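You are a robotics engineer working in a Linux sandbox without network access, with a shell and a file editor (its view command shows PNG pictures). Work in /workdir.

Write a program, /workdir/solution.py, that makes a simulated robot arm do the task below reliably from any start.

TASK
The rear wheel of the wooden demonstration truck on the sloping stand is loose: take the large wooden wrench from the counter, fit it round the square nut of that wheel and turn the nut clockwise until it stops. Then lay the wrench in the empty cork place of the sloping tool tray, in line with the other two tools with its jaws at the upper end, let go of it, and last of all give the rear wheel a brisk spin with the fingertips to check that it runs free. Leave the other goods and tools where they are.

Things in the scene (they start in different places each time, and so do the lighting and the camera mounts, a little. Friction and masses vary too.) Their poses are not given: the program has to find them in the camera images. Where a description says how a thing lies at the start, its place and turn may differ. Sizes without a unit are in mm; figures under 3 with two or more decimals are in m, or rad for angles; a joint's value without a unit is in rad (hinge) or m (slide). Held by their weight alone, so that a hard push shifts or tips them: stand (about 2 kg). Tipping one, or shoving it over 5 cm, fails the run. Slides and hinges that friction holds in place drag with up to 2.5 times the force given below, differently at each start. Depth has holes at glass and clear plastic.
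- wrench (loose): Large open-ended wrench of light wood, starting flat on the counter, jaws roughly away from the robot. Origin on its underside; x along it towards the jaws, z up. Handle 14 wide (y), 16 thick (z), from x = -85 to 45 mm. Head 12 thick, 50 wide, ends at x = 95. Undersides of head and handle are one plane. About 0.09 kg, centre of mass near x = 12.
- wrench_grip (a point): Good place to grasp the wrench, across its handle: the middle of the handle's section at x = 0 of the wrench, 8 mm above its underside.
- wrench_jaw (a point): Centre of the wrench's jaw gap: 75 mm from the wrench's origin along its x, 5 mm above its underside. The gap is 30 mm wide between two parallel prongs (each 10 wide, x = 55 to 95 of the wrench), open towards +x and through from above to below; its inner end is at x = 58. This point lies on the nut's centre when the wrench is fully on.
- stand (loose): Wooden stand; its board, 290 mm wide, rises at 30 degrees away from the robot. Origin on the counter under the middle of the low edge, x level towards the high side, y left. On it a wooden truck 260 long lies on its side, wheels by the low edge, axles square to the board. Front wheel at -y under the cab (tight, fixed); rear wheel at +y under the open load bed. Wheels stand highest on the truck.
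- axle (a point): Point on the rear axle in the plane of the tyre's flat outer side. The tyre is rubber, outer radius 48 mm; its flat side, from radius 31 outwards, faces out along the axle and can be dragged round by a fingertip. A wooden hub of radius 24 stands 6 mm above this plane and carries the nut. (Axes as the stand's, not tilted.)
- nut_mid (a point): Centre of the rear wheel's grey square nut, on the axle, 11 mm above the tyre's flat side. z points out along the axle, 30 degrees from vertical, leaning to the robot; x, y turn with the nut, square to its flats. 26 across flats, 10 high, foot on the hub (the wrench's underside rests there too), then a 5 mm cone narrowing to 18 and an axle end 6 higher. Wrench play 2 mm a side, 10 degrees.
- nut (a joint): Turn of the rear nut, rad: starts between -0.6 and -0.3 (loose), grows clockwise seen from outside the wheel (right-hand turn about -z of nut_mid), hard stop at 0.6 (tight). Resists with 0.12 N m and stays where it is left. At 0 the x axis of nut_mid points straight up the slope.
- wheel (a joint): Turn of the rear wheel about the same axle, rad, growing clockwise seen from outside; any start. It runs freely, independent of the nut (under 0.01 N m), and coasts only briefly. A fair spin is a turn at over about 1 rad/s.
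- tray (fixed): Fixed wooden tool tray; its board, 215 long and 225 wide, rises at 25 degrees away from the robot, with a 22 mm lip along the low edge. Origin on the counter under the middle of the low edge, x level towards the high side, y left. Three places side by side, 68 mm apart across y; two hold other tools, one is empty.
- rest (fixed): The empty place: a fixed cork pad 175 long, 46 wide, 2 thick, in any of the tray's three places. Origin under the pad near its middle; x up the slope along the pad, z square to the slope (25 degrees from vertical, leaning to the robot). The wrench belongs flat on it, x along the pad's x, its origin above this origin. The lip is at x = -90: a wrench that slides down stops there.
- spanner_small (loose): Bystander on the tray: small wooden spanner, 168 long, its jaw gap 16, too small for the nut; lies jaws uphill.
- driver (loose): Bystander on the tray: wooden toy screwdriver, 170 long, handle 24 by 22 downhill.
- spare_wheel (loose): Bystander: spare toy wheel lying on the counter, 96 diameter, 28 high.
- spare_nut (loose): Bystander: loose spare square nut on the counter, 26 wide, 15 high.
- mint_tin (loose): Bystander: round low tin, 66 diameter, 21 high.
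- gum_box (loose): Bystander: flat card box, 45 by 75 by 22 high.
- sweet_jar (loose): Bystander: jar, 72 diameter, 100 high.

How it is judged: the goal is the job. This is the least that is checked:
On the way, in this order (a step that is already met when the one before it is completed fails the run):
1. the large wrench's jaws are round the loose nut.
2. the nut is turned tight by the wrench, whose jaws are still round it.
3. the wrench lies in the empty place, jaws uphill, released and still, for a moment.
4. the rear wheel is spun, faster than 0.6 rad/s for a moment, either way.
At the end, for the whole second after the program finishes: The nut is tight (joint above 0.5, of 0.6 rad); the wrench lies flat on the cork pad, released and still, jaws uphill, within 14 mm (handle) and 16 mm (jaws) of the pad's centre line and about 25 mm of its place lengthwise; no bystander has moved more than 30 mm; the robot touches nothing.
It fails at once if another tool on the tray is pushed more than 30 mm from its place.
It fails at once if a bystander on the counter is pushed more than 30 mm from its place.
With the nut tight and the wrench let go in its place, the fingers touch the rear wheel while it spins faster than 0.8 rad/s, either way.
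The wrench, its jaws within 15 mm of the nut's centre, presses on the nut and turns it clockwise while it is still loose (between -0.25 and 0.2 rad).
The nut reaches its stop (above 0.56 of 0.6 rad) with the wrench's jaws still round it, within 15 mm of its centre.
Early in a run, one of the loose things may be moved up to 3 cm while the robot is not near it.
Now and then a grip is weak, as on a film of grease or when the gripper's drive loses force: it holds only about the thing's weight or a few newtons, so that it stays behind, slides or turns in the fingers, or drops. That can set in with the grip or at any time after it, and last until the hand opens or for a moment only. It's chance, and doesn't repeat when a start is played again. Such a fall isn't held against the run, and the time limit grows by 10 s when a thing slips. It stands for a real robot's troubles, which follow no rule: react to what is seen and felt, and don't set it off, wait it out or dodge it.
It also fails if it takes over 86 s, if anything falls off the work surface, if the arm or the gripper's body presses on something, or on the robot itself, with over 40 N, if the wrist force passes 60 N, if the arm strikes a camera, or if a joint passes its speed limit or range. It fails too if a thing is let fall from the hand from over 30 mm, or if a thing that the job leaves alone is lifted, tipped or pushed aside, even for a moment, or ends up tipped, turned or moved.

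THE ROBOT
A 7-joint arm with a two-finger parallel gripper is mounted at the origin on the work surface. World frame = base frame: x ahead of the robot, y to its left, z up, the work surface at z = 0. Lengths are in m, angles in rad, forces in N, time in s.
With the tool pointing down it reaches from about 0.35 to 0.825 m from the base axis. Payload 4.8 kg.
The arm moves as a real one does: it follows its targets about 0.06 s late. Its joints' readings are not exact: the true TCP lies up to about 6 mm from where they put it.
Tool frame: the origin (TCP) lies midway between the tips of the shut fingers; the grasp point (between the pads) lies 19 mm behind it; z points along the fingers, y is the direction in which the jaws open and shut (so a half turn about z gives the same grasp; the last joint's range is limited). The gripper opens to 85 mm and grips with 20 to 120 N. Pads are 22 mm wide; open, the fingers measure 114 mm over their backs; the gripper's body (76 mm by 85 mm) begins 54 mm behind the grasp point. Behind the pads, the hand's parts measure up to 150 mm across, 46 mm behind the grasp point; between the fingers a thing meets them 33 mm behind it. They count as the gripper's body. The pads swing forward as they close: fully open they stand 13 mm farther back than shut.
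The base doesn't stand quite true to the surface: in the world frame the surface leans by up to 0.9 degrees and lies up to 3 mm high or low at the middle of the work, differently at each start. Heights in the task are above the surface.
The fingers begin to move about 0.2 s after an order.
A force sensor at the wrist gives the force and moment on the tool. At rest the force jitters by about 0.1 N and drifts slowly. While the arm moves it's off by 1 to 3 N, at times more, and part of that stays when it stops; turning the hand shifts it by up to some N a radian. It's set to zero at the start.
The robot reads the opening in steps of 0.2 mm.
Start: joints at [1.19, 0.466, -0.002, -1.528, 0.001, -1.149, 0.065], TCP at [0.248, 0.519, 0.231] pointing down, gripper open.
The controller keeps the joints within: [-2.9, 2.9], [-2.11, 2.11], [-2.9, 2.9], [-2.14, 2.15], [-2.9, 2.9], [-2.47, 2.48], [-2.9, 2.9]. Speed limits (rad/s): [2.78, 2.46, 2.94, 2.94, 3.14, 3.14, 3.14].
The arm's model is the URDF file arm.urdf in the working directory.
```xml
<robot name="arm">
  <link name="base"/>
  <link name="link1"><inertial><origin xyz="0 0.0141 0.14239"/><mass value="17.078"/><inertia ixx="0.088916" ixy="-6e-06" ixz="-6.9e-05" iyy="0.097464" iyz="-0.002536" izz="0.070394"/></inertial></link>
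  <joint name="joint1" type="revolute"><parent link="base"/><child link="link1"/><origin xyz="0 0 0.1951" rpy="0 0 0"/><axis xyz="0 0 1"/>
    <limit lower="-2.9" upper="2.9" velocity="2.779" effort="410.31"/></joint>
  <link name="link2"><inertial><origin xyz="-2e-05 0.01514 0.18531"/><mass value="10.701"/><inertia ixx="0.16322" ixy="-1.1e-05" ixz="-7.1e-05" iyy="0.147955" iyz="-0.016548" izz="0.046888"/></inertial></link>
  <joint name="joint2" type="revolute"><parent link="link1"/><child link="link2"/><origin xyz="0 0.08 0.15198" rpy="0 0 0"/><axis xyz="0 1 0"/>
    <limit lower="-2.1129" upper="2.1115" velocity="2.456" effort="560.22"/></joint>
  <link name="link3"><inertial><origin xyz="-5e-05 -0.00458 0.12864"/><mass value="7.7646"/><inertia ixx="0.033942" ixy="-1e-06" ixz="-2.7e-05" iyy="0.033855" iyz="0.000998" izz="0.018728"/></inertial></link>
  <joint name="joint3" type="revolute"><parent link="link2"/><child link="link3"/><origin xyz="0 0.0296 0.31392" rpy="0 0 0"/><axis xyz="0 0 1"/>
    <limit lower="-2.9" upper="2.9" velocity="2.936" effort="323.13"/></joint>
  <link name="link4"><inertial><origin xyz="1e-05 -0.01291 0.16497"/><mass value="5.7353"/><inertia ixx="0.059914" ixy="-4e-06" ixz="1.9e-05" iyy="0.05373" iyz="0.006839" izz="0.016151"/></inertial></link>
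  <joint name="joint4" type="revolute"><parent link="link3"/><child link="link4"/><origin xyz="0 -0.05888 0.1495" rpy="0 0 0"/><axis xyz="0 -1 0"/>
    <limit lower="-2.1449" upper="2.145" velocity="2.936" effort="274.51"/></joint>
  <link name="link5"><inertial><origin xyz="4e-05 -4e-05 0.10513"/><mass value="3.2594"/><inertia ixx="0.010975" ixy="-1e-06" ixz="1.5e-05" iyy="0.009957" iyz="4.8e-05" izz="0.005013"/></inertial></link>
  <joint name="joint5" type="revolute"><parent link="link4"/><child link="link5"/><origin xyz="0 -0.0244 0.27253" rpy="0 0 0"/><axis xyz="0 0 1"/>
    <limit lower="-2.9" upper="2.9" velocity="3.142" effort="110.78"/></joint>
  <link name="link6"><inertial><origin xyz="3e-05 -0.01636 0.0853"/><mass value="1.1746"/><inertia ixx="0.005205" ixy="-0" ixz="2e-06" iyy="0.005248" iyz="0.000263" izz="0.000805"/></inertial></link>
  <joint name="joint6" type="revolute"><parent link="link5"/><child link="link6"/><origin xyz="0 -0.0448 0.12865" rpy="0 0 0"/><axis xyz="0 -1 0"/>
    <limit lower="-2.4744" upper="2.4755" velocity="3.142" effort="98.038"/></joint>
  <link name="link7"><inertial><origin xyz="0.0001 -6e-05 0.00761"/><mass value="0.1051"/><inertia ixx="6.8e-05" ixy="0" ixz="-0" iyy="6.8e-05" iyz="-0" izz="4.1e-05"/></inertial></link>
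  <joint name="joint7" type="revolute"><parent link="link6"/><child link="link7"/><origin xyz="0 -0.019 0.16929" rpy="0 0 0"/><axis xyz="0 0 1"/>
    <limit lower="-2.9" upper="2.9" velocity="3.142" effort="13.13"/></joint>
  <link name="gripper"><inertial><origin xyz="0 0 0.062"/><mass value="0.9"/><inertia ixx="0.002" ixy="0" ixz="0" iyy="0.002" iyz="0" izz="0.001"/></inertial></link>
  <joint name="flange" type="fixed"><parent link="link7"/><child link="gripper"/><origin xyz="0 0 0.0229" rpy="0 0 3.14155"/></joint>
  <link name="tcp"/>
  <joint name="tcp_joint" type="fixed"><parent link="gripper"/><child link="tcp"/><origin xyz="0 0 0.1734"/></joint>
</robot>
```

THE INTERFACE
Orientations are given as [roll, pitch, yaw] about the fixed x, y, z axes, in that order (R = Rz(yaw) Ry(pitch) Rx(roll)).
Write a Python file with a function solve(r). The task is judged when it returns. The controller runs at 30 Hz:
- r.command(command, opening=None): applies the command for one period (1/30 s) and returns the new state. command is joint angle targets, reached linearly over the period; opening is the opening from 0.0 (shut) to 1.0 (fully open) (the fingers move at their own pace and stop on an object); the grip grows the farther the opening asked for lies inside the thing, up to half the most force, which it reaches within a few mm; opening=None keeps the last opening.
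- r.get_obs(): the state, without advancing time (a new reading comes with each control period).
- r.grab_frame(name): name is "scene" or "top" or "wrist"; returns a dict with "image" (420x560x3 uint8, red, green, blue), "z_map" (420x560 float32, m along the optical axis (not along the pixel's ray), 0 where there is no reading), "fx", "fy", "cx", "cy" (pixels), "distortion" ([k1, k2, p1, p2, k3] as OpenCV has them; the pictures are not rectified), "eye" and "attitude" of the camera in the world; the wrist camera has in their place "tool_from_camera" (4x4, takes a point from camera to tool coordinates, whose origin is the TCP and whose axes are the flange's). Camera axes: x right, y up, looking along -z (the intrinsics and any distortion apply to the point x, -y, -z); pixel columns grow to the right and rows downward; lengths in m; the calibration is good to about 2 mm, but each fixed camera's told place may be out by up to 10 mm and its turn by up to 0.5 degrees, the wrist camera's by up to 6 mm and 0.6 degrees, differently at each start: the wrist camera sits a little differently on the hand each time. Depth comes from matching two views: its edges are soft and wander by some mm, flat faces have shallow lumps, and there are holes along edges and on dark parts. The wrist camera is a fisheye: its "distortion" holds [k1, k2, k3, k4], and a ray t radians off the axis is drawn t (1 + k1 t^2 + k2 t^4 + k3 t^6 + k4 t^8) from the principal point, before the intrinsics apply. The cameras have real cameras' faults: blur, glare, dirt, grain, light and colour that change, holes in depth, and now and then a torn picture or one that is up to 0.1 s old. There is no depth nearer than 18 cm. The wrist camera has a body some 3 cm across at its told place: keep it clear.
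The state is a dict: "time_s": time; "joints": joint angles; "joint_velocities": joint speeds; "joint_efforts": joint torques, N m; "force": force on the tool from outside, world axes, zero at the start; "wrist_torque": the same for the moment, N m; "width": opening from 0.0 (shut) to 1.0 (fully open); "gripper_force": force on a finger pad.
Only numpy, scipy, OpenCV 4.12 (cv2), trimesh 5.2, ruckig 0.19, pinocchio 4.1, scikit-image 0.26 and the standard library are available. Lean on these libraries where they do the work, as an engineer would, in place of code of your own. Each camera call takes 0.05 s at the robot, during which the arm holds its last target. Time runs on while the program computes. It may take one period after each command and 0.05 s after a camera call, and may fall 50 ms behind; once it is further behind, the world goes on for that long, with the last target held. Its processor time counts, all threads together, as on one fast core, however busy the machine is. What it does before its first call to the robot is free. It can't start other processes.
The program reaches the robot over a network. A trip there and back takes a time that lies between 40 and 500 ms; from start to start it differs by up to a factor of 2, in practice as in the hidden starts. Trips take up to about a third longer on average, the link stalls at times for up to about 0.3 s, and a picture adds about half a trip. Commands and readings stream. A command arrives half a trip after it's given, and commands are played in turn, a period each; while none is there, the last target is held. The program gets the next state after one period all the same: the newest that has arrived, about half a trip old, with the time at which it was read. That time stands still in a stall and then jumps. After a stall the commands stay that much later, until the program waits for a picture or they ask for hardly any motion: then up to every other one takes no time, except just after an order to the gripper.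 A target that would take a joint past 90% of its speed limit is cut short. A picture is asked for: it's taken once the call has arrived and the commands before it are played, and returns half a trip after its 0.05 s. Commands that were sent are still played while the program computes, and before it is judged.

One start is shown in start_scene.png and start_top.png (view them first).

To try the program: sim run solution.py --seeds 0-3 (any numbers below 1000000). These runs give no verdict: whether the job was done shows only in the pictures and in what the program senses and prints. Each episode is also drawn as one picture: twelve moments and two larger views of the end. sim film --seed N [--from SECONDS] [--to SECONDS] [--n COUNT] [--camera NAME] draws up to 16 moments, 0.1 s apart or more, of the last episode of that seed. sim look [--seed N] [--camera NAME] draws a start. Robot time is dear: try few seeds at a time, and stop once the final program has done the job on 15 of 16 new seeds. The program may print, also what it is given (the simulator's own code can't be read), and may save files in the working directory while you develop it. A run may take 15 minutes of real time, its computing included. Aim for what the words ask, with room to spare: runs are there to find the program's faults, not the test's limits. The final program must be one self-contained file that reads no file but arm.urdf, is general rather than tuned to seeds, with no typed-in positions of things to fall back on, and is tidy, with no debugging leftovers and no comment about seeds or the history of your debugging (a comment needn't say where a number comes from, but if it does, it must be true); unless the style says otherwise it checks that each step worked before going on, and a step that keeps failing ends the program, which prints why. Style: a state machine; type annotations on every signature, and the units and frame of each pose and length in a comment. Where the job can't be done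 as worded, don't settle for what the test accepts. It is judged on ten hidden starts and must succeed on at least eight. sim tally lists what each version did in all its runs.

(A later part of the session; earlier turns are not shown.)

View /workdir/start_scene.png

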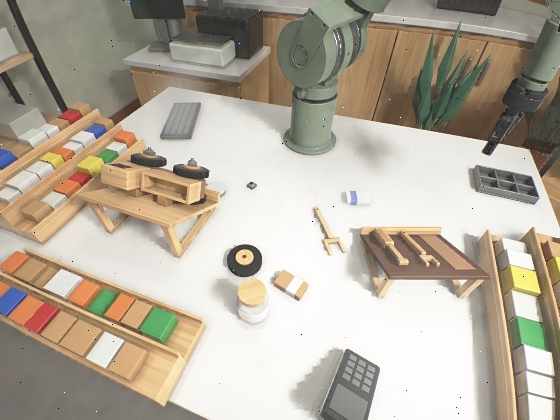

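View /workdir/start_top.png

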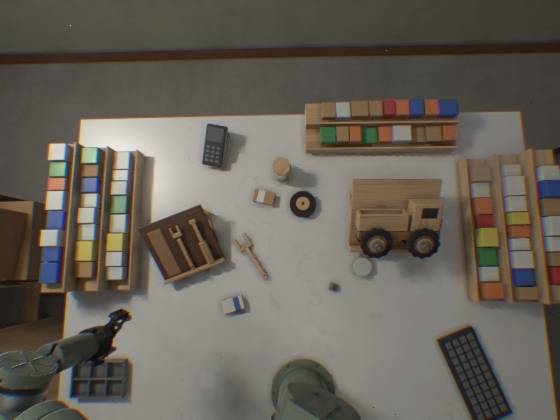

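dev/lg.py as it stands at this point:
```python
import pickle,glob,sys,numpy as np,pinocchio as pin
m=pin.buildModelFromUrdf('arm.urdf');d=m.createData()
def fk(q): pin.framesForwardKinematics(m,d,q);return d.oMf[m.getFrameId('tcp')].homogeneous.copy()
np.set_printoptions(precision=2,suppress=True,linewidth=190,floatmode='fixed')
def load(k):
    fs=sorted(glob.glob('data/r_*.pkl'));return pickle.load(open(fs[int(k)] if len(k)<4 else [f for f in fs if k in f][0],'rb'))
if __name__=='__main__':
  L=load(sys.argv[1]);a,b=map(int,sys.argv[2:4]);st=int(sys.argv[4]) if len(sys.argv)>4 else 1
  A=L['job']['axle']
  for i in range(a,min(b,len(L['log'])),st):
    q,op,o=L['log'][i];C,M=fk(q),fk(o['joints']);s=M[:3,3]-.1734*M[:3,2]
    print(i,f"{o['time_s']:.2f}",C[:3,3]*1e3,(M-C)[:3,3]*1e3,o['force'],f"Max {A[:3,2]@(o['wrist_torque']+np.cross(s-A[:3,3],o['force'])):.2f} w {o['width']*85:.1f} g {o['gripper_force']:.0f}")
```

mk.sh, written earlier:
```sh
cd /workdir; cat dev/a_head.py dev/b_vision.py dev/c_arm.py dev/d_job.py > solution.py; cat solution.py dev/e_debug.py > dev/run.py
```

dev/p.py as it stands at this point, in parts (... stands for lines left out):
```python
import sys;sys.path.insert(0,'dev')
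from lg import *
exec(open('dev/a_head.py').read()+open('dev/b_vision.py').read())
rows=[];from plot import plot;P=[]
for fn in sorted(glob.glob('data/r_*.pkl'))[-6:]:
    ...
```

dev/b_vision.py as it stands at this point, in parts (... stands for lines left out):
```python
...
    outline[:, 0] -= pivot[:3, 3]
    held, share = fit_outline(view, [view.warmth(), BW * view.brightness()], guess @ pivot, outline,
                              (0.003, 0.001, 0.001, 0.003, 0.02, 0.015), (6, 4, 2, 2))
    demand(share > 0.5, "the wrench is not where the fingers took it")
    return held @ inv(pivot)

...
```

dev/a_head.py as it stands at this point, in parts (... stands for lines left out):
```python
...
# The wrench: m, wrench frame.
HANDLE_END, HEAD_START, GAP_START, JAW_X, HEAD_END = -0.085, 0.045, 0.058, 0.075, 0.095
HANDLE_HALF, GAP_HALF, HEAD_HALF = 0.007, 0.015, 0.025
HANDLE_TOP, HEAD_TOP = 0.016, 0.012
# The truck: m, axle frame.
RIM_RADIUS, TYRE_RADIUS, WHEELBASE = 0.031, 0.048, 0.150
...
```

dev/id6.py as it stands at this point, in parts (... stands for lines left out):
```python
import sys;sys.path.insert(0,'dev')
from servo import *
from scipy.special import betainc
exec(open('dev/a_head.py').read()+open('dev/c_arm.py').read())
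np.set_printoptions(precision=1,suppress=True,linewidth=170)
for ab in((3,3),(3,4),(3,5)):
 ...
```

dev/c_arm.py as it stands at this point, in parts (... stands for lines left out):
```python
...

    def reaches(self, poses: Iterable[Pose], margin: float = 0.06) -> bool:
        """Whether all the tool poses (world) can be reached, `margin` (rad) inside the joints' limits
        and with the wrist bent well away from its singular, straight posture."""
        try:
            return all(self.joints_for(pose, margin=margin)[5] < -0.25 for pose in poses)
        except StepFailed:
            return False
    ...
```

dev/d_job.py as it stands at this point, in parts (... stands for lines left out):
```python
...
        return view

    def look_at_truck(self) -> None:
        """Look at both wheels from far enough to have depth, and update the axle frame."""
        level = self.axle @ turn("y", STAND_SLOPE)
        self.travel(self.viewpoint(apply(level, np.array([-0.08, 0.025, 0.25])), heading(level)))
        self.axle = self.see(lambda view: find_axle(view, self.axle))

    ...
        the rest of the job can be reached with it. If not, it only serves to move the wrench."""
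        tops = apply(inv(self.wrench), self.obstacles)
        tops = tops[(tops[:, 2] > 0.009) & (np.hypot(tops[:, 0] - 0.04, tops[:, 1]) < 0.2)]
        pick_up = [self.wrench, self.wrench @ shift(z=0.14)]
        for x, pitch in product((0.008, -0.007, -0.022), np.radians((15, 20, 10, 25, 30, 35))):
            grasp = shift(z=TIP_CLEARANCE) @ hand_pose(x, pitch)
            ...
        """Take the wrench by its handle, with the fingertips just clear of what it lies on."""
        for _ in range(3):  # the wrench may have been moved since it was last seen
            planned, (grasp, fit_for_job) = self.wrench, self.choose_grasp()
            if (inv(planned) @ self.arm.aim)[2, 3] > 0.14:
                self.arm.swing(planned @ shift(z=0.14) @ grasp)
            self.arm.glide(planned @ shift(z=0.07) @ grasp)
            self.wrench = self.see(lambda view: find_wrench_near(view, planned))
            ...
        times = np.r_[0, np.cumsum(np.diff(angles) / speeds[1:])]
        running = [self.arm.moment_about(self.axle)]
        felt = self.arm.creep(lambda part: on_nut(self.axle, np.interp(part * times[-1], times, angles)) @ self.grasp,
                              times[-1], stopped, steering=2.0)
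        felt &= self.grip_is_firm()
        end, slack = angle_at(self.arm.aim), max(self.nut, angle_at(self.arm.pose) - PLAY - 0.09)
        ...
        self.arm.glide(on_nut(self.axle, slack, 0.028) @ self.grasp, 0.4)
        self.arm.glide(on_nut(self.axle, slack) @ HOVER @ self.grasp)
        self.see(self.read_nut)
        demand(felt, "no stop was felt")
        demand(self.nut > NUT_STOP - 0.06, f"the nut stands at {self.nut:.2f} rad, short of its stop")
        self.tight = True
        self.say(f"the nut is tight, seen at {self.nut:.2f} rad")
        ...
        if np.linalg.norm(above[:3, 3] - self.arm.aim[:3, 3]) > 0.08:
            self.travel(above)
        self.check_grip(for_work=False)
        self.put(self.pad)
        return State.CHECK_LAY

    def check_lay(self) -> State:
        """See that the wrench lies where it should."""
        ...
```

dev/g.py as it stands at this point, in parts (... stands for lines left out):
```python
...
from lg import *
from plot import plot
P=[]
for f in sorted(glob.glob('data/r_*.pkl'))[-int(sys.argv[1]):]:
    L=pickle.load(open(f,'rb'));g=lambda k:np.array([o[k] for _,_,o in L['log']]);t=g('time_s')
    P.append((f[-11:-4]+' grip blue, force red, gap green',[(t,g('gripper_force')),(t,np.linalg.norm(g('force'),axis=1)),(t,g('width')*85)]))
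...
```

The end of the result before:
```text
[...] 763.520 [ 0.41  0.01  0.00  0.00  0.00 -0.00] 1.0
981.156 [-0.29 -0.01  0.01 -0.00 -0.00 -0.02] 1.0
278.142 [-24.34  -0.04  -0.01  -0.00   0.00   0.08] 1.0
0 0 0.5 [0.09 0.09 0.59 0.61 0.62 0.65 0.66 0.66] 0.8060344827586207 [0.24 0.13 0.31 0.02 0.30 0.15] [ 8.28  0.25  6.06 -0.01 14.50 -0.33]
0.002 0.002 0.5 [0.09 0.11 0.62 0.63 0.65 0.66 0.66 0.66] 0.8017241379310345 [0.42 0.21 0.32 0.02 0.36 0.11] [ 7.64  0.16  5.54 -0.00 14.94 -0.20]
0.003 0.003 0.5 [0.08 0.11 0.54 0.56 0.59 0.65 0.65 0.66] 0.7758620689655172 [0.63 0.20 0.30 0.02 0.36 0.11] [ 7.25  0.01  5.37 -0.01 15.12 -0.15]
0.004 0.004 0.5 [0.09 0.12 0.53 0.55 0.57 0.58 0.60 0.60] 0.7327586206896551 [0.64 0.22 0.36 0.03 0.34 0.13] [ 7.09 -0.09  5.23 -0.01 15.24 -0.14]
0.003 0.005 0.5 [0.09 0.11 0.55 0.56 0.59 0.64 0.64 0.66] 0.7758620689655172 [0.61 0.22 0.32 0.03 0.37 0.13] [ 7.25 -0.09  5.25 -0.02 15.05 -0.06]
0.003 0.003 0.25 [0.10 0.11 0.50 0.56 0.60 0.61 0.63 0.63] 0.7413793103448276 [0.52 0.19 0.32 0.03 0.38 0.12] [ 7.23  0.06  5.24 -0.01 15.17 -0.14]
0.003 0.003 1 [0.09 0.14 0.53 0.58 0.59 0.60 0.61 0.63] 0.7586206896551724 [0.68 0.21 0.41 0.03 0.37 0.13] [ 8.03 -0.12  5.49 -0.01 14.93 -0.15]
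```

```bash
cd /workdir; python3 - <<'E'
def rep(a,b,n=1):
    global s
    assert a in s,a
    s=s.replace(a,b,n)
s=open('dev/b_vision.py').read()
rep("eye, R1)","eye, ROUNDING)");rep("eye, R2)","eye, ROUNDING)");rep("BW * view","0.5 * view")
rep("""share > 0.5, "the wrench is not where""","""share > 0.4, "the wrench is not where""")
open('dev/b_vision.py','w').write(s)
s=open('dev/a_head.py').read()
rep("HANDLE_TOP, HEAD_TOP = 0.016, 0.012","HANDLE_TOP, HEAD_TOP, ROUNDING = 0.016, 0.012, 0.002")
open('dev/a_head.py','w').write(s)
s=open('dev/c_arm.py').read()
rep('''        and with the wrist bent well away from its singular, straight posture."""
        try:
            return all(self.joints_for(pose, margin=margin)[5] < -0.25 for pose in poses)''','''        and with elbow and wrist bent well away from their singular, straight postures."""
        try:
            return all((self.joints_for(pose, margin=margin)[[3, 5]] < -0.25).all() for pose in poses)''')
open('dev/c_arm.py','w').write(s)
s=open('dev/d_job.py').read()
rep("steering=2.0","steering=1.5")
rep("self.wrench @ shift(z=0.14)]","self.wrench @ shift(z=0.19)]");rep("[2, 3] > 0.14:","[2, 3] > 0.19:");rep("planned @ shift(z=0.14)","planned @ shift(z=0.19)")
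rep('''        """Look at both wheels from far enough to have depth, and update the axle frame."""
        level = self.axle @ turn("y", STAND_SLOPE)
        self.travel(self.viewpoint(apply(level, np.array([-0.08, 0.025, 0.25])), heading(level)))''','''        """Look at both wheels from far enough to have depth, and update the axle frame. Each new
        try looks from a little elsewhere, against glare."""
        tries = self.failures[State.FIND_WHEEL if self.tight else State.FIND_NUT]
        level = self.axle @ turn("y", STAND_SLOPE)
        eye = apply(level, np.array([-0.08, (0.025, 0.07, 0.0, 0.05)[tries], 0.25 + 0.015 * tries]))
        self.travel(self.viewpoint(eye, heading(level)))''')
rep("""        demand(felt, "no stop was felt")
""","""        if not felt:
            self.check_grip()
            raise StepFailed("no stop was felt")
""")
rep("""        self.put(self.pad)
""","""        self.put(self.pad)
        self.wrench = self.pad
""")
open('dev/d_job.py','w').write(s)
s=open('dev/e_debug.py').read()
open('dev/e_debug.py','w').write(s)
E
cat > dev/m.py <<'E'
import sys;sys.path.insert(0,'dev')
from lg import *
from collections import defaultdict
S=defaultdict(list);lo=defaultdict(list)
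for fn in sorted(glob.glob('data/r_*.pkl'))[int(sys.argv[1]):]:
    L=pickle.load(open(fn,'rb'));B=defaultdict(float)
    for f in L['fits']:B[f['who'],f['frame']]=max(B[f['who'],f['frame']],f['share'])
    for (w,_),v in B.items():S[w].append(v)
    P=np.array([fk(o['joints'])[:3,3] for _,_,o in L['log']]);t=np.array([o['time_s'] for _,_,o in L['log']]);v=np.linalg.norm(P[4:,:2]-P[:-4,:2],axis=1)/(4/30)
    E=[(i,m) for i,_,m in L['ev'] if m.startswith('>>')]+[(len(P),'')]
    for (a,m_),(b,_) in zip(E,E[1:]):
        k=np.arange(a,min(b,len(v)));k=k[v[k]>.25]
        if len(k):lo[m_].append(P[k+2,2].min())
for w,v in S.items():print(w,len(v),np.sort(v)[:7],np.median(v))
for w,v in lo.items():print(w,np.sort(v)[:6]*1e3)
E
python3 dev/m.py 2; sim film --seed 12 --from 44.3 --to 45.8 --n 16 --camera wrist
```

```text
finger_offset 16 [0.80 0.85 0.87 0.89 0.89 0.91 0.93] 0.9347826086956522
find_pad 16 [0.75 1.00 1.00 1.00 1.00 1.00 1.00] 1.0
find_wrench_near 64 [0.53 0.60 0.60 0.61 0.62 0.63 0.63] 0.8581730769230769
find_held_wrench 83 [0.12 0.13 0.49 0.49 0.51 0.56 0.59] 0.7456140350877193
find_axle 35 [0.93 0.94 0.95 0.95 0.95 0.96 0.96] 0.975
nut_angle 48 [0.85 0.86 0.94 0.95 0.95 0.97 0.97] 1.0
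centre_axle 60 [0.57 0.58 0.76 0.90 0.93 0.93 0.93] 0.9833333333333333
>> find_pad [204.07 204.93 205.54 205.95 206.08 206.45]
>> find_wrench [242.80 243.15 245.48 247.75 249.07 249.82]
>> find_nut [246.65 247.92 248.10 248.66 248.73 249.47]
>> lay [230.91 234.75 236.51 236.54 236.57 237.39]
>> spin [241.28 242.64 243.46 243.86 244.45 246.13]
>> set_down [233.47 241.92 242.18 244.96]
>> find_wheel [240.16 240.31 241.68 241.92 249.28]
picture: /workdir/pics/part_1_12.png
```

View /workdir/pics/part_1_12.png

```bash
cd /workdir; python3 - <<'E'
import sys;sys.path.insert(0,'dev')
from lg import *
for fn in sorted(glob.glob('data/r_*.pkl')):
    L=pickle.load(open(fn,'rb'))
    for f in L['fits']:
        if f['who']=='centre_axle' and f['share']<.8:print(fn,L['frames'][f['frame']]['obs']['time_s'],f['share'])
E
sh dev/mk.sh; cat -n dev/d_job.py; awk 'length>120{print FILENAME": "FNR": "length}' solution.py
```

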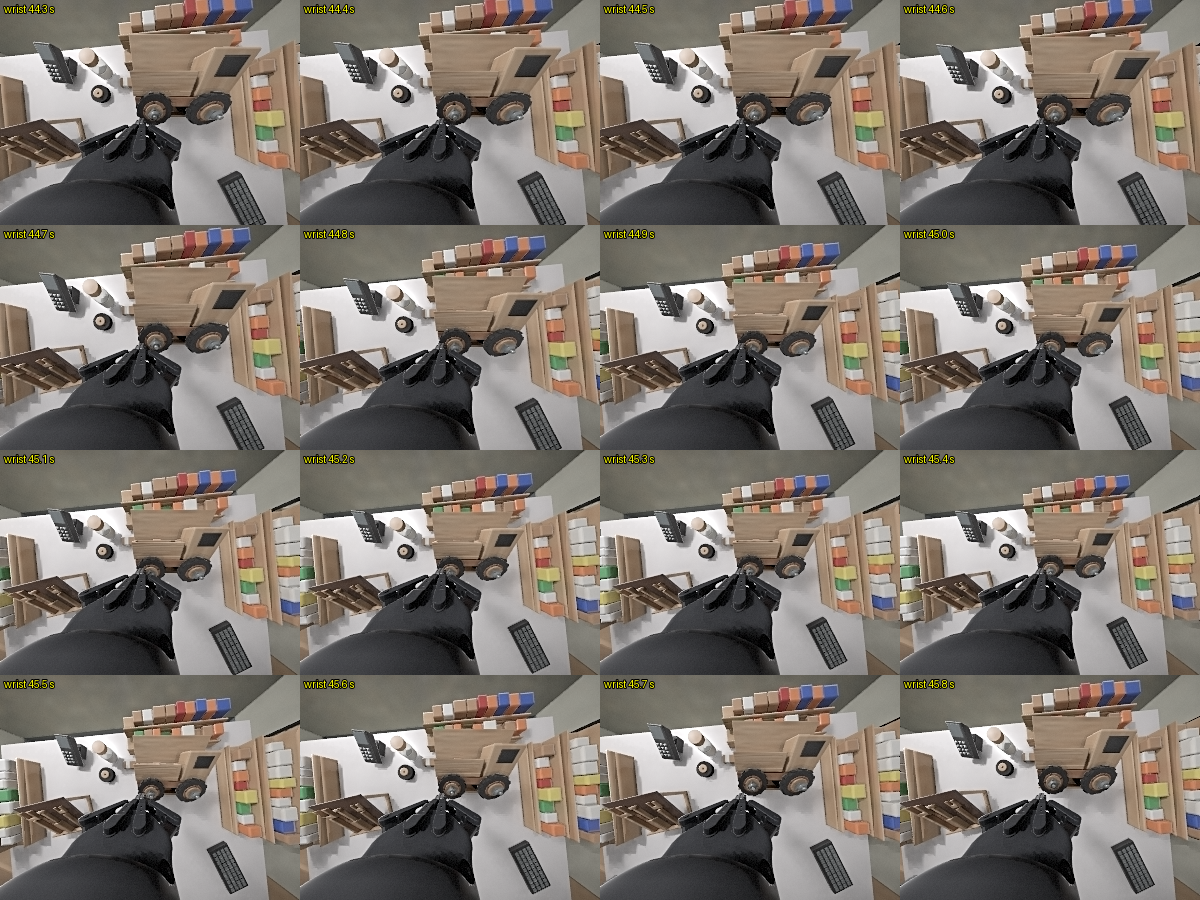

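```text
data/r_1799218833.347.pkl 34.225 0.5740740740740741
data/r_1799218833.347.pkl 45.075 0.7592592592592593
data/r_1799218833.347.pkl 56.6167 0.5833333333333334
     1	# ----------------------------------------------------------------------------- choosing a grasp
     2	
     3	TRAVEL_HEIGHT = 0.24  # m over the counter: with the TCP this high, hand and wrench clear everything
     4	READY_GAP = 0.032  # m between the pads on the way to the handle and away from it
     5	LIGHT_GRIP_GAP = 0.012  # m asked of the fingers for a light hold on the handle
     6	TIP_CLEARANCE = 0.0025  # m from the lowest fingertip corner to what the wrench lies on
     7	HOVER = shift(-0.03, 0, 0.03)  # m, wrench frame: from seated on the nut to where both can be seen
     8	LAST_ANGLE = NUT_STOP + PLAY + 0.28  # rad: the wrench is never turned further than this
     9	DOWN = turn("x", np.pi)  # a tool pointing down the z axis of a frame, its camera to the +x side
    10	
    11	
    12	def hand_pose(x: float, pitch: float) -> Pose:
    13	    """The tool in the frame of a plane, with its lowest fingertip corner at (x, 0, 0) (m) and the
    14	    hand leaning towards +x by `pitch` (rad)."""
    15	    return shift(x, 0, FINGER_HALF * abs(np.sin(pitch))) @ turn("y", pitch) @ DOWN
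    16	
    17	
    18	def hand_points() -> Array:
    19	    """Points on the outside of the hand at READY_GAP and of its camera (n, 3; m, tool frame)."""
    20	    half = READY_GAP / 2
    21	    sections = [(0.0, 0.011, half + 0.008), (0.018, 0.011, half + 0.01), (0.037, 0.014, half + 0.018),
    22	                (0.052, 0.019, half + 0.034), (0.073, 0.019, 0.059), (0.09, 0.016, 0.067), (0.105, 0.016, 0.066),
    23	                (0.073, 0.038, 0.03), (0.1, 0.038, 0.043), (0.135, 0.04, 0.043), (0.175, 0.045, 0.045),
    24	                (0.21, 0.05, 0.05)]  # distance behind the TCP, half size in x, half size in y
    25	    points = [(i * x, j * y, -behind) for behind, x, y in sections for i, j in product((-1, 0, 1), repeat=2)]
    26	    return np.vstack([points, np.array(CAMERA_PLACE) + 0.02 * np.array(list(product((-1, 1), repeat=3)))])
    27	
    28	
    29	def clearance(grasp: Pose, obstacles: Array) -> float:
    30	    """The least distance (m) from the hand, coming down onto a grasp, to the obstacles' tops
    31	    (n, 3; m) and all beneath them. Both are in the wrench frame."""
    32	    apart = apply(grasp, hand_points())[:, None] - obstacles
    33	    apart[..., 2] = np.maximum(apart[..., 2], 0)
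    34	    return float(np.linalg.norm(apart, axis=2).min(initial=1.0))
    35	
    36	
    37	def on_nut(axle: Pose, angle: float, lift: float = 0.0) -> Pose:
    38	    """The wrench (world) round the nut, turned clockwise by `angle` (rad), `lift` (m) off the hub."""
    39	    return axle @ turn("z", -angle) @ shift(-JAW_X - 0.001, 0, HUB_TOP + lift)
    40	
    41	
    42	def free_place(counter: Pose, obstacles: Array) -> Pose:
    43	    """The wrench pose (world) on the counter, in easy reach and pointing away from the robot, that
    44	    is farthest from the obstacles (n, 3; m, world). Tall ones count as nearer."""
    45	    tops = apply(inv(counter), obstacles)[::3]
    46	    places = [turn("z", bearing) @ shift(reach) for bearing, reach in product(span(0.5, 0.05), (0.42, 0.47, 0.52))]
    47	
    48	    def room(place: Pose) -> float:
    49	        """Distance from the wrench's axis to the nearest obstacle, m."""
    50	        x, y, z = apply(inv(place), tops).T
    51	        return float((np.hypot(x - np.clip(x, HANDLE_END, HEAD_END), y) - 0.5 * np.minimum(z, 0.1)).min())
    52	
    53	    return counter @ max(places, key=room)
    54	
    55	
    56	# ------------------------------------------------------------------------------------ the job
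    57	
    58	class State(Enum):
    59	    """The steps of the job."""
    60	
    61	    CALIBRATE = auto()
    62	    SURVEY = auto()
    63	    FIND_PAD = auto()
    64	    FIND_WRENCH = auto()
    65	    GRASP = auto()
    66	    SET_DOWN = auto()
    67	    FIND_NUT = auto()
    68	    FIT = auto()
    69	    TIGHTEN = auto()
    70	    LAY = auto()
    71	    CHECK_LAY = auto()
    72	    FIND_WHEEL = auto()
    73	    SPIN = auto()
    74	    DONE = auto()
    75	
    76	
    77	class Job:
    78	    """The state machine. Each state's method does one step, checks it and names the next state."""
    79	
    80	    TRIES = 4  # failures of one step that end the program
    81	
    82	    def __init__(self, robot: Any) -> None:
    83	        self.arm = Arm(robot)
    84	        # Poses in the world, filled in as the things are found.
    85	        self.counter = self.tray = self.pad = self.axle = np.eye(4)
    86	        self.wrench = np.eye(4)  # where the wrench lies, or is to be put back if the grip fails
    87	        self.obstacles = np.zeros((0, 3))  # m, world: tops of everything but the wrench
    88	        self.grasp = np.eye(4)  # the tool in the wrench frame
    89	        self.held_gap = 0.0  # m between the pads when they took the wrench
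    90	        self.nut = 0.0  # rad, clockwise from up the slope
    91	        self.holding = self.slipped = self.tight = False
    92	        self.failures: Counter[State] = Counter()
    93	
    94	    def run(self) -> None:
    95	        """Step through the states until the job is done or one of them keeps failing."""
    96	        steps: dict[State, tuple[Callable[[], State], State]] = {  # the step, and where a failure leads
    97	            State.CALIBRATE: (self.calibrate, State.CALIBRATE),
    98	            State.SURVEY: (self.survey, State.SURVEY),
    99	            State.FIND_PAD: (self.find_pad, State.FIND_PAD),
   100	            State.FIND_WRENCH: (self.find_wrench, State.FIND_WRENCH),
   101	            State.GRASP: (self.take_wrench, State.SET_DOWN),
   102	            State.SET_DOWN: (self.set_down, State.SET_DOWN),
   103	            State.FIND_NUT: (self.find_nut, State.FIND_NUT),
   104	            State.FIT: (self.fit, State.FIND_NUT),
   105	            State.TIGHTEN: (self.tighten, State.FIND_NUT),
   106	            State.LAY: (self.lay, State.SET_DOWN),
   107	            State.CHECK_LAY: (self.check_lay, State.FIND_WRENCH),
   108	            State.FIND_WHEEL: (self.find_wheel, State.FIND_WHEEL),
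   109	            State.SPIN: (self.spin, State.SPIN),
   110	        }
   111	        state = State.CALIBRATE
   112	        while state is not State.DONE:
   113	            step, fallback = steps[state]
   114	            try:
   115	                state = step()
   116	            except StepFailed as failure:
   117	                self.failures[state] += 1
   118	                self.say(f"{state.name} failed: {failure}")
   119	                if self.failures[state] >= self.TRIES:
   120	                    self.say(f"giving up, as {state.name} keeps failing")
   121	                    return
   122	                state = State.SET_DOWN if isinstance(failure, BadGrip) else fallback
   123	        self.say("done: the nut is tight, the wrench is in its place and the wheel runs free")
   124	
   125	    def say(self, news: str) -> None:
   126	        """Print a line with the time."""
   127	        print(f"{self.arm.state['time_s']:5.1f} s  {news}")
   128	
   129	    # ---- moves and checks that several states share
   130	
   131	    def raised(self, pose: Pose) -> Pose:
   132	        """A tool pose (world) moved straight up to travel height, if it is lower."""
   133	        return shift(z=max(0.0, TRAVEL_HEIGHT - (inv(self.counter) @ pose)[2, 3])) @ pose
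   134	
   135	    def travel(self, pose: Pose) -> None:
   136	        """Go to a tool pose (world): up to travel height, across, and down."""
   137	        for move, stop in ((self.arm.glide, self.raised(self.arm.aim)), (self.arm.swing, self.raised(pose)),
   138	                           (self.arm.glide, pose)):
   139	            if not np.allclose(stop, self.arm.aim, atol=0.002):
   140	                move(stop)
   141	
   142	    def viewpoint(self, eye: Array, yaw: float) -> Pose:
   143	        """The upright tool pose (world) that puts the wrist camera at `eye` (m, world), on the side
   144	        of the hand that `yaw` (rad, world) points to."""
   145	        return shift(*eye) @ turn("z", yaw) @ DOWN @ shift(*-np.array(CAMERA_PLACE))
   146	
   147	    def see(self, find: Callable[[View], Found]) -> Found:
   148	        """What `find` makes of a wrist picture, with a second picture in case the first was bad."""
   149	        try:
   150	            return find(self.arm.look())
   151	        except StepFailed:
   152	            return find(self.arm.look())
   153	
   154	    def grip_is_firm(self) -> bool:
   155	        """Whether the fingers still squeeze, as far apart as when they took the wrench."""
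   156	        return abs(self.arm.gap - self.held_gap) < 0.002 and self.arm.state["gripper_force"] > 40
   157	
   158	    def check_grip(self, for_work: bool = True) -> View:
   159	        """Measure the grasp anew and return the picture; raises BadGrip if the wrench has slipped,
   160	        or if it is wanted `for_work` and the grip is slack."""
   161	        self.slipped = True
   162	        try:
   163	            view, wrench = self.see(lambda view: (
   164	                view, find_held_wrench(view, self.arm.pose @ inv(self.grasp), self.grasp[0, 3])))
   165	        except StepFailed as failure:
   166	            raise BadGrip(str(failure)) from failure
   167	        grasp = inv(wrench) @ self.arm.pose
   168	        slide, twist = np.linalg.norm(grasp[:3, 3] - self.grasp[:3, 3]), angle_between(grasp, self.grasp)
   169	        if self.arm.gap < HANDLE_HALF or slide > 0.005 or twist > 0.08:
   170	            raise BadGrip("the wrench has slipped in the fingers")
   171	        self.grasp, self.slipped = grasp, False
   172	        if for_work and not self.grip_is_firm():
   173	            raise BadGrip("the grip has gone slack")
   174	        return view
   175	
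   176	    def look_at_truck(self) -> None:
   177	        """Look at both wheels from far enough to have depth, and update the axle frame. Each new
   178	        try looks from a little elsewhere, against glare."""
   179	        tries = self.failures[State.FIND_WHEEL if self.tight else State.FIND_NUT]
   180	        level = self.axle @ turn("y", STAND_SLOPE)
   181	        eye = apply(level, np.array([-0.08, (0.025, 0.07, 0.0, 0.05)[tries], 0.25 + 0.015 * tries]))
   182	        self.travel(self.viewpoint(eye, heading(level)))
   183	        self.axle = self.see(lambda view: find_axle(view, self.axle))
   184	
   185	    def read_nut(self, view: View) -> None:
   186	        """Update the axle's place and the nut's angle from a close picture."""
   187	        wrench = self.arm.pose @ inv(self.grasp)
   188	        self.axle = centre_axle(view, self.axle, wrench)
   189	        self.nut = nut_angle(view, self.axle, wrench)
   190	
   191	    def work_poses(self) -> list[Pose]:
   192	        """The wrench's poses (world) that are hardest to reach in what is left of the job."""
   193	        poses = [self.pad, self.pad @ shift(z=0.06)]
   194	        if not self.tight:
   195	            poses += [on_nut(self.axle, angle) @ HOVER for angle in (-NUT_STOP, 0.0, NUT_STOP)]
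   196	            poses += [on_nut(self.axle, LAST_ANGLE)]
   197	        return poses
   198	
   199	    def lies_in_place(self) -> bool:
   200	        """Whether the wrench was last seen lying well on the cork pad."""
   201	        origin, jaws = apply(inv(self.pad) @ self.wrench, np.array([[0, 0, 0], [JAW_X, 0, 0]]))
   202	        return abs(origin[0]) < 0.018 and jaws[0] > origin[0] and max(abs(origin[1]), abs(jaws[1])) < 0.009
   203	
   204	    def choose_grasp(self) -> tuple[Pose, bool]:
   205	        """A grasp (the tool in the wrench frame) that clears the things round the wrench, and whether
   206	        the rest of the job can be reached with it. If not, it only serves to move the wrench."""
   207	        tops = apply(inv(self.wrench), self.obstacles)
   208	        tops = tops[(tops[:, 2] > 0.009) & (np.hypot(tops[:, 0] - 0.04, tops[:, 1]) < 0.2)]
   209	        pick_up = [self.wrench, self.wrench @ shift(z=0.19)]
   210	        for x, pitch in product((0.008, -0.007, -0.022), np.radians((15, 20, 10, 25, 30, 35))):
   211	            grasp = shift(z=TIP_CLEARANCE) @ hand_pose(x, pitch)
   212	            poses = [pose @ grasp for pose in pick_up + self.work_poses()]
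   213	            if clearance(grasp, tops) > 0.009 and self.arm.reaches(poses):
   214	                return grasp, True
   215	        grasps = [shift(z=TIP_CLEARANCE) @ hand_pose(x, pitch)
   216	                  for x, pitch in product((0.008, -0.015, -0.04, -0.065), np.radians((0, 12, -12, 24, -24)))]
   217	        rated = [(min(clearance(grasp, tops), 0.012), grasp) for grasp in grasps
   218	                 if self.arm.reaches(pose @ grasp for pose in pick_up)]
   219	        room, grasp = max(rated, key=lambda entry: entry[0], default=(0.0, self.grasp))
   220	        demand(room > 0.003, "the hand cannot get at the wrench")
   221	        return grasp, False
   222	
   223	    def put(self, place: Pose) -> None:
   224	        """Lower the wrench onto a place (wrench pose, world), let go and back away. After a slip it
   225	        may hang low or askew, so the place is felt for from higher up."""
   226	        def at(height: float) -> Pose:
   227	            """The tool (world) with the wrench `height` (m) over the place."""
   228	            return place @ shift(z=height) @ self.grasp
   229	
   230	        self.arm.glide(at(0.035 if self.slipped else 0.005), 0.6)
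   231	        if not self.slipped or self.arm.touch(at(0.012), 0.018, 8.0) is None:
   232	            self.arm.touch(at(-0.001), 0.003, 2.0)
   233	        self.arm.set_gap(READY_GAP)
   234	        self.holding = False
   235	        self.arm.glide(at(0.07))
   236	
   237	    # ---- the states
   238	
   239	    def calibrate(self) -> State:
   240	        """Find the wrist camera's true place from the open fingers; a new try turns the hand to
   241	        get another background."""
   242	        if self.failures[State.CALIBRATE]:
   243	            self.arm.glide(shift(z=0.02) @ self.arm.aim @ turn("z", 0.5))
   244	        self.arm.camera_error = self.see(lambda view: finger_offset(view, self.arm.pose))
   245	        self.arm.order_gap(READY_GAP)
   246	        return State.SURVEY
   247	
   248	    def survey(self) -> State:
   249	        """Find the things roughly with the camera above the counter."""
   250	        view = self.arm.look("top")
   251	        self.counter = find_counter(view)
   252	        height, colour = height_map(view, self.counter)
   253	        self.tray = spot_tray(self.counter, height)
   254	        self.axle = spot_axle(self.counter, height, colour)
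   255	        try:
   256	            self.wrench = spot_wrench(view, self.counter)
   257	        except StepFailed:  # the wrist camera will search for it, beginning between tray and truck
   258	            self.wrench = straight(self.tray, self.axle)(0.5)
   259	        return State.FIND_PAD
   260	
   261	    def find_pad(self) -> State:
   262	        """Find the empty place in the tray; each new try looks from another side, against glare."""
   263	        aside = (0.0, -0.07, 0.07, 0.0)[self.failures[State.FIND_PAD]]
   264	        self.arm.swing(self.viewpoint(apply(self.tray, np.array([0.09, aside, 0.31])), heading(self.tray)))
   265	        self.pad = self.see(lambda view: find_pad(view, self.tray))
   266	        return State.FIND_WRENCH
   267	
   268	    def find_wrench(self) -> State:
   269	        """Find the wrench and map what stands round it. New tries look where it may have fallen."""
   270	        guesses = (self.wrench, self.axle @ shift(-0.12), self.pad @ shift(-0.05, -0.15), self.axle @ shift(0, 0.2))
   271	        x, y = guesses[self.failures[State.FIND_WRENCH]][:2, 3]
   272	        for _ in range(2):
   273	            bearing, reach = np.arctan2(y, x), np.clip(np.hypot(x, y) + 0.04, 0.42, 0.75)
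   274	            self.travel(self.viewpoint(np.array([reach * np.cos(bearing), reach * np.sin(bearing), 0.42]), bearing))
   275	            view = self.arm.look()
   276	            self.counter = find_counter(view)
   277	            try:
   278	                self.wrench = find_wrench_near(view, spot_wrench(view, self.counter))
   279	            except StepFailed:
   280	                if not self.tight:
   281	                    raise
   282	                self.wrench = find_wrench_near(view, self.pad)
   283	            if np.hypot(*self.wrench[:2, 3] - (x, y)) < 0.1:
   284	                break
   285	            x, y = self.wrench[:2, 3]
   286	        if self.tight and self.lies_in_place():
   287	            return State.FIND_WHEEL
   288	        height, _ = height_map(view, self.counter)
   289	        rows, columns = np.nonzero(height > 0.009)
   290	        tops = apply(self.counter, np.c_[MAP_X[rows], MAP_Y[columns], height[rows, columns]])
   291	        x, y, z = apply(inv(self.wrench), tops).T
   292	        self.obstacles = tops[~(wrench_mask(x, y, 0.012) & (z < 0.025))]
   293	        return State.GRASP
   294	
   295	    def take_wrench(self) -> State:
   296	        """Take the wrench by its handle, with the fingertips just clear of what it lies on."""
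   297	        for _ in range(3):  # the wrench may have been moved since it was last seen
   298	            planned, (grasp, fit_for_job) = self.wrench, self.choose_grasp()
   299	            if (inv(planned) @ self.arm.aim)[2, 3] > 0.19:
   300	                self.arm.swing(planned @ shift(z=0.19) @ grasp)
   301	            self.arm.glide(planned @ shift(z=0.07) @ grasp)
   302	            self.wrench = self.see(lambda view: find_wrench_near(view, planned))
   303	            if np.linalg.norm(self.wrench[:3, 3] - planned[:3, 3]) < 0.006 and angle_between(self.wrench, planned) < 0.06:
   304	                break
   305	        else:
   306	            raise StepFailed("the wrench is seen in a new place each time")
   307	        self.arm.glide(self.wrench @ shift(z=0.0045) @ grasp, 0.5)
   308	        felt = self.arm.touch(self.wrench @ shift(z=-0.009) @ grasp, 0.003, 2.0)
   309	        demand(felt is not None, "the fingertips did not find the surface")
   310	        self.wrench = self.wrench @ shift(z=(inv(self.wrench) @ felt)[2, 3] + TIP_CLEARANCE - grasp[2, 3])
   311	        self.arm.ease_off(self.wrench @ grasp)
   312	        self.arm.set_gap(LIGHT_GRIP_GAP)  # the full squeeze would also press the wrench on the surface
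   313	        demand(abs(self.arm.gap - 2 * HANDLE_HALF) < 0.004, "the fingers did not close on the handle")
   314	        self.grasp, self.holding = grasp, True
   315	        self.arm.order_gap(0.0)
   316	        self.arm.glide(self.wrench @ shift(z=0.035) @ grasp, 0.7)
   317	        self.arm.settle()
   318	        self.held_gap = self.arm.gap
   319	        self.check_grip()
   320	        if not fit_for_job:
   321	            self.wrench = free_place(self.counter, self.obstacles)
   322	            raise BadGrip("there is no room for a working grip here, so the wrench is moved first")
   323	        return State.LAY if self.tight else State.FIND_NUT
   324	
   325	    def set_down(self) -> State:
   326	        """Put the wrench down, if it is still in the hand, so that it can be taken afresh."""
   327	        above = self.wrench @ shift(z=0.07) @ self.grasp
   328	        if self.holding and self.arm.gap > HANDLE_HALF and np.hypot(*above[:2, 3] - self.arm.aim[:2, 3]) > 0.03:
   329	            self.travel(above)
   330	        if self.holding and self.arm.gap > HANDLE_HALF:
   331	            self.put(self.wrench)
   332	        self.arm.set_gap(READY_GAP)
   333	        self.holding = False
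   334	        return State.FIND_WRENCH
   335	
   336	    def find_nut(self) -> State:
   337	        """Carry the wrench to the truck, and find the rear axle and the nut's angle."""
   338	        self.look_at_truck()
   339	        view = self.check_grip()
   340	        self.nut = nut_angle(view, self.axle, self.arm.pose @ inv(self.grasp))
   341	        if not self.arm.reaches((pose @ self.grasp for pose in self.work_poses()), margin=0.02):
   342	            raise BadGrip("the nut is out of reach with this grasp")
   343	        return State.FIT
   344	
   345	    def fit(self) -> State:
   346	        """Line the jaws up with the nut and lower them round it until they meet the hub."""
   347	        self.arm.glide(on_nut(self.axle, self.nut) @ HOVER @ self.grasp, 1.0)
   348	        self.read_nut(self.check_grip())
   349	        self.arm.glide(on_nut(self.axle, self.nut, 0.024) @ self.grasp, 0.7)
   350	        self.arm.glide(on_nut(self.axle, self.nut, 0.014) @ self.grasp, 0.4)
   351	        felt = self.arm.touch(on_nut(self.axle, self.nut, -0.005) @ self.grasp, 0.009, 2.5)
   352	        lift = (inv(self.axle) @ self.arm.pose @ inv(self.grasp) @ shift(JAW_X))[2, 3] - HUB_TOP
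   353	        if lift > 0.006:
   354	            self.arm.glide(on_nut(self.axle, self.nut, 0.03) @ self.grasp, 0.7)
   355	            raise StepFailed("the jaws came down on top of the nut")
   356	        self.axle = self.axle @ shift(z=lift + (0.002 if felt is not None else 0.0))
   357	        self.arm.ease_off(on_nut(self.axle, self.nut) @ self.grasp)
   358	        return State.TIGHTEN
   359	
   360	    def tighten(self) -> State:
   361	        """Turn the nut clockwise until it stops, take the wrench off, and look at the nut."""
   362	        def angle_at(tool: Pose) -> float:
   363	            """The wrench's clockwise turn (rad) at a tool pose (world)."""
   364	            return -heading(inv(self.axle) @ tool @ inv(self.grasp))
   365	
   366	        def stopped() -> bool:
   367	            """Whether the resistance has risen above that of the running nut, or the grip gives way."""
   368	            angle, moment = angle_at(self.arm.pose), self.arm.moment_about(self.axle)
   369	            if angle < near_stop:
   370	                running.append(moment)
   371	            limit = running[0] + 0.9 if angle < near_stop else max(np.mean(running[-8:]), running[0] + 0.2) + 0.22
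   372	            return moment > limit or not self.grip_is_firm()
   373	
   374	        # Slowly through the first of the play, briskly while the nut runs, slowly up to its stop.
   375	        near_stop = NUT_STOP + PLAY - 0.03
   376	        angles = np.linspace(self.nut, LAST_ANGLE, 200)
   377	        speeds = np.clip(np.minimum(2.5 * (angles - self.nut), 0.14 + 2.5 * (near_stop - angles)), 0.14, 0.55)
   378	        times = np.r_[0, np.cumsum(np.diff(angles) / speeds[1:])]
   379	        running = [self.arm.moment_about(self.axle)]
   380	        felt = self.arm.creep(lambda part: on_nut(self.axle, np.interp(part * times[-1], times, angles)) @ self.grasp,
   381	                              times[-1], stopped, steering=1.5)
   382	        felt &= self.grip_is_firm()
   383	        end, slack = angle_at(self.arm.aim), max(self.nut, angle_at(self.arm.pose) - PLAY - 0.09)
   384	        self.arm.play(self.arm.trace(lambda part: on_nut(self.axle, end + part * (slack - end)) @ self.grasp), 0.7)
   385	        self.arm.glide(on_nut(self.axle, slack, 0.028) @ self.grasp, 0.4)
   386	        self.arm.glide(on_nut(self.axle, slack) @ HOVER @ self.grasp)
   387	        self.see(self.read_nut)
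   388	        if not felt:
   389	            self.check_grip()
   390	            raise StepFailed("no stop was felt")
   391	        demand(self.nut > NUT_STOP - 0.06, f"the nut stands at {self.nut:.2f} rad, short of its stop")
   392	        self.tight = True
   393	        self.say(f"the nut is tight, seen at {self.nut:.2f} rad")
   394	        return State.LAY
   395	
   396	    def lay(self) -> State:
   397	        """Lay the wrench on the cork pad."""
   398	        above = self.pad @ shift(z=0.06) @ self.grasp
   399	        if np.linalg.norm(above[:3, 3] - self.arm.aim[:3, 3]) > 0.08:
   400	            self.travel(above)
   401	        self.check_grip(for_work=False)
   402	        self.put(self.pad)
   403	        self.wrench = self.pad
   404	        return State.CHECK_LAY
   405	
   406	    def check_lay(self) -> State:
   407	        """See that the wrench lies where it should."""
   408	        self.wrench = self.see(lambda view: find_wrench_near(view, self.pad))
   409	        demand(self.lies_in_place(), "the wrench lies askew")
   410	        x, y = 1000 * (inv(self.pad) @ self.wrench)[:2, 3]
   411	        self.say(f"the wrench lies {x:.0f} mm along and {y:.0f} mm across from the middle of the pad")
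   412	        return State.FIND_WHEEL
   413	
   414	    def find_wheel(self) -> State:
   415	        """Shut the fingers and find the rear wheel again, as the stand may have shifted."""
   416	        self.arm.glide(self.raised(self.arm.aim))
   417	        self.arm.order_gap(0.0)
   418	        self.look_at_truck()
   419	        return State.SPIN
   420	
   421	    def spin(self) -> State:
   422	        """Flick the rear wheel clockwise: shut fingertips on the tyre's flat side, drawn round its
   423	        left part and lifted off at speed. Each new try presses a little harder."""
   424	        radius, sweep = 0.04, 1.3  # m from the axle; rad round it, the later part while lifting off
   425	        press = 0.0005 + 0.0004 * self.failures[State.SPIN]  # m beyond the first touch
   426	
   427	        def fingertips(part: float, height: float) -> Pose:
   428	            """The tool (world) at a part of the stroke, with the fingertips `height` (m) off the tyre."""
   429	            angle = np.pi / 2 + 0.45 - part * sweep
   430	            place = shift(radius * np.cos(angle), radius * np.sin(angle), height)
   431	            return self.axle @ place @ hand_pose(-FINGER_HALF * np.cos(pitch), pitch)
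   432	
   433	        for pitch in np.radians((15, 20, 25, 30, 35)):
   434	            if self.arm.reaches((fingertips(0, 0.03), fingertips(1, 0))):
   435	                break
   436	        self.arm.glide(fingertips(0, 0.03), 1.0)
   437	        view = self.arm.look()
   438	        self.axle = centre_axle(view, self.axle, None)
   439	        before = wheel_pattern(view, self.axle)
   440	        self.arm.glide(fingertips(0, 0.006), 0.4)
   441	        felt = self.arm.touch(fingertips(0, -0.007), 0.003, 2.0)
   442	        if felt is None:
   443	            self.arm.glide(fingertips(0, 0.03))
   444	            raise StepFailed("the fingertips did not find the tyre")
   445	        level = (inv(self.axle) @ felt)[2, 3] - (inv(self.axle) @ fingertips(0, 0))[2, 3] - press
   446	        stroke = self.arm.trace(lambda part: fingertips(part, level + 0.012 * ease(np.clip((part - 0.55) / 0.45, 0, 1))))
   447	        self.arm.play(stroke, 0.6)
   448	        self.arm.glide(fingertips(1, 0.03))
   449	        self.arm.glide(fingertips(0, 0.03))
   450	        self.arm.hold(0.4)
   451	        after = self.see(lambda view: wheel_pattern(view, centre_axle(view, self.axle, None)))
   452	        self.arm.glide(fingertips(0, 0.06))
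   453	        demand(likeness(before, after) < 0.7, "the wheel's markings have not moved")
   454	        return State.DONE
   455	
   456	
   457	def solve(r: Any) -> None:
   458	    """Do the job with the robot interface `r`."""
   459	    cv2.setNumThreads(1)
   460	    Job(r).run()
solution.py: 275: 127
solution.py: 458: 121
solution.py: 1104: 122
solution.py: 1247: 121
```

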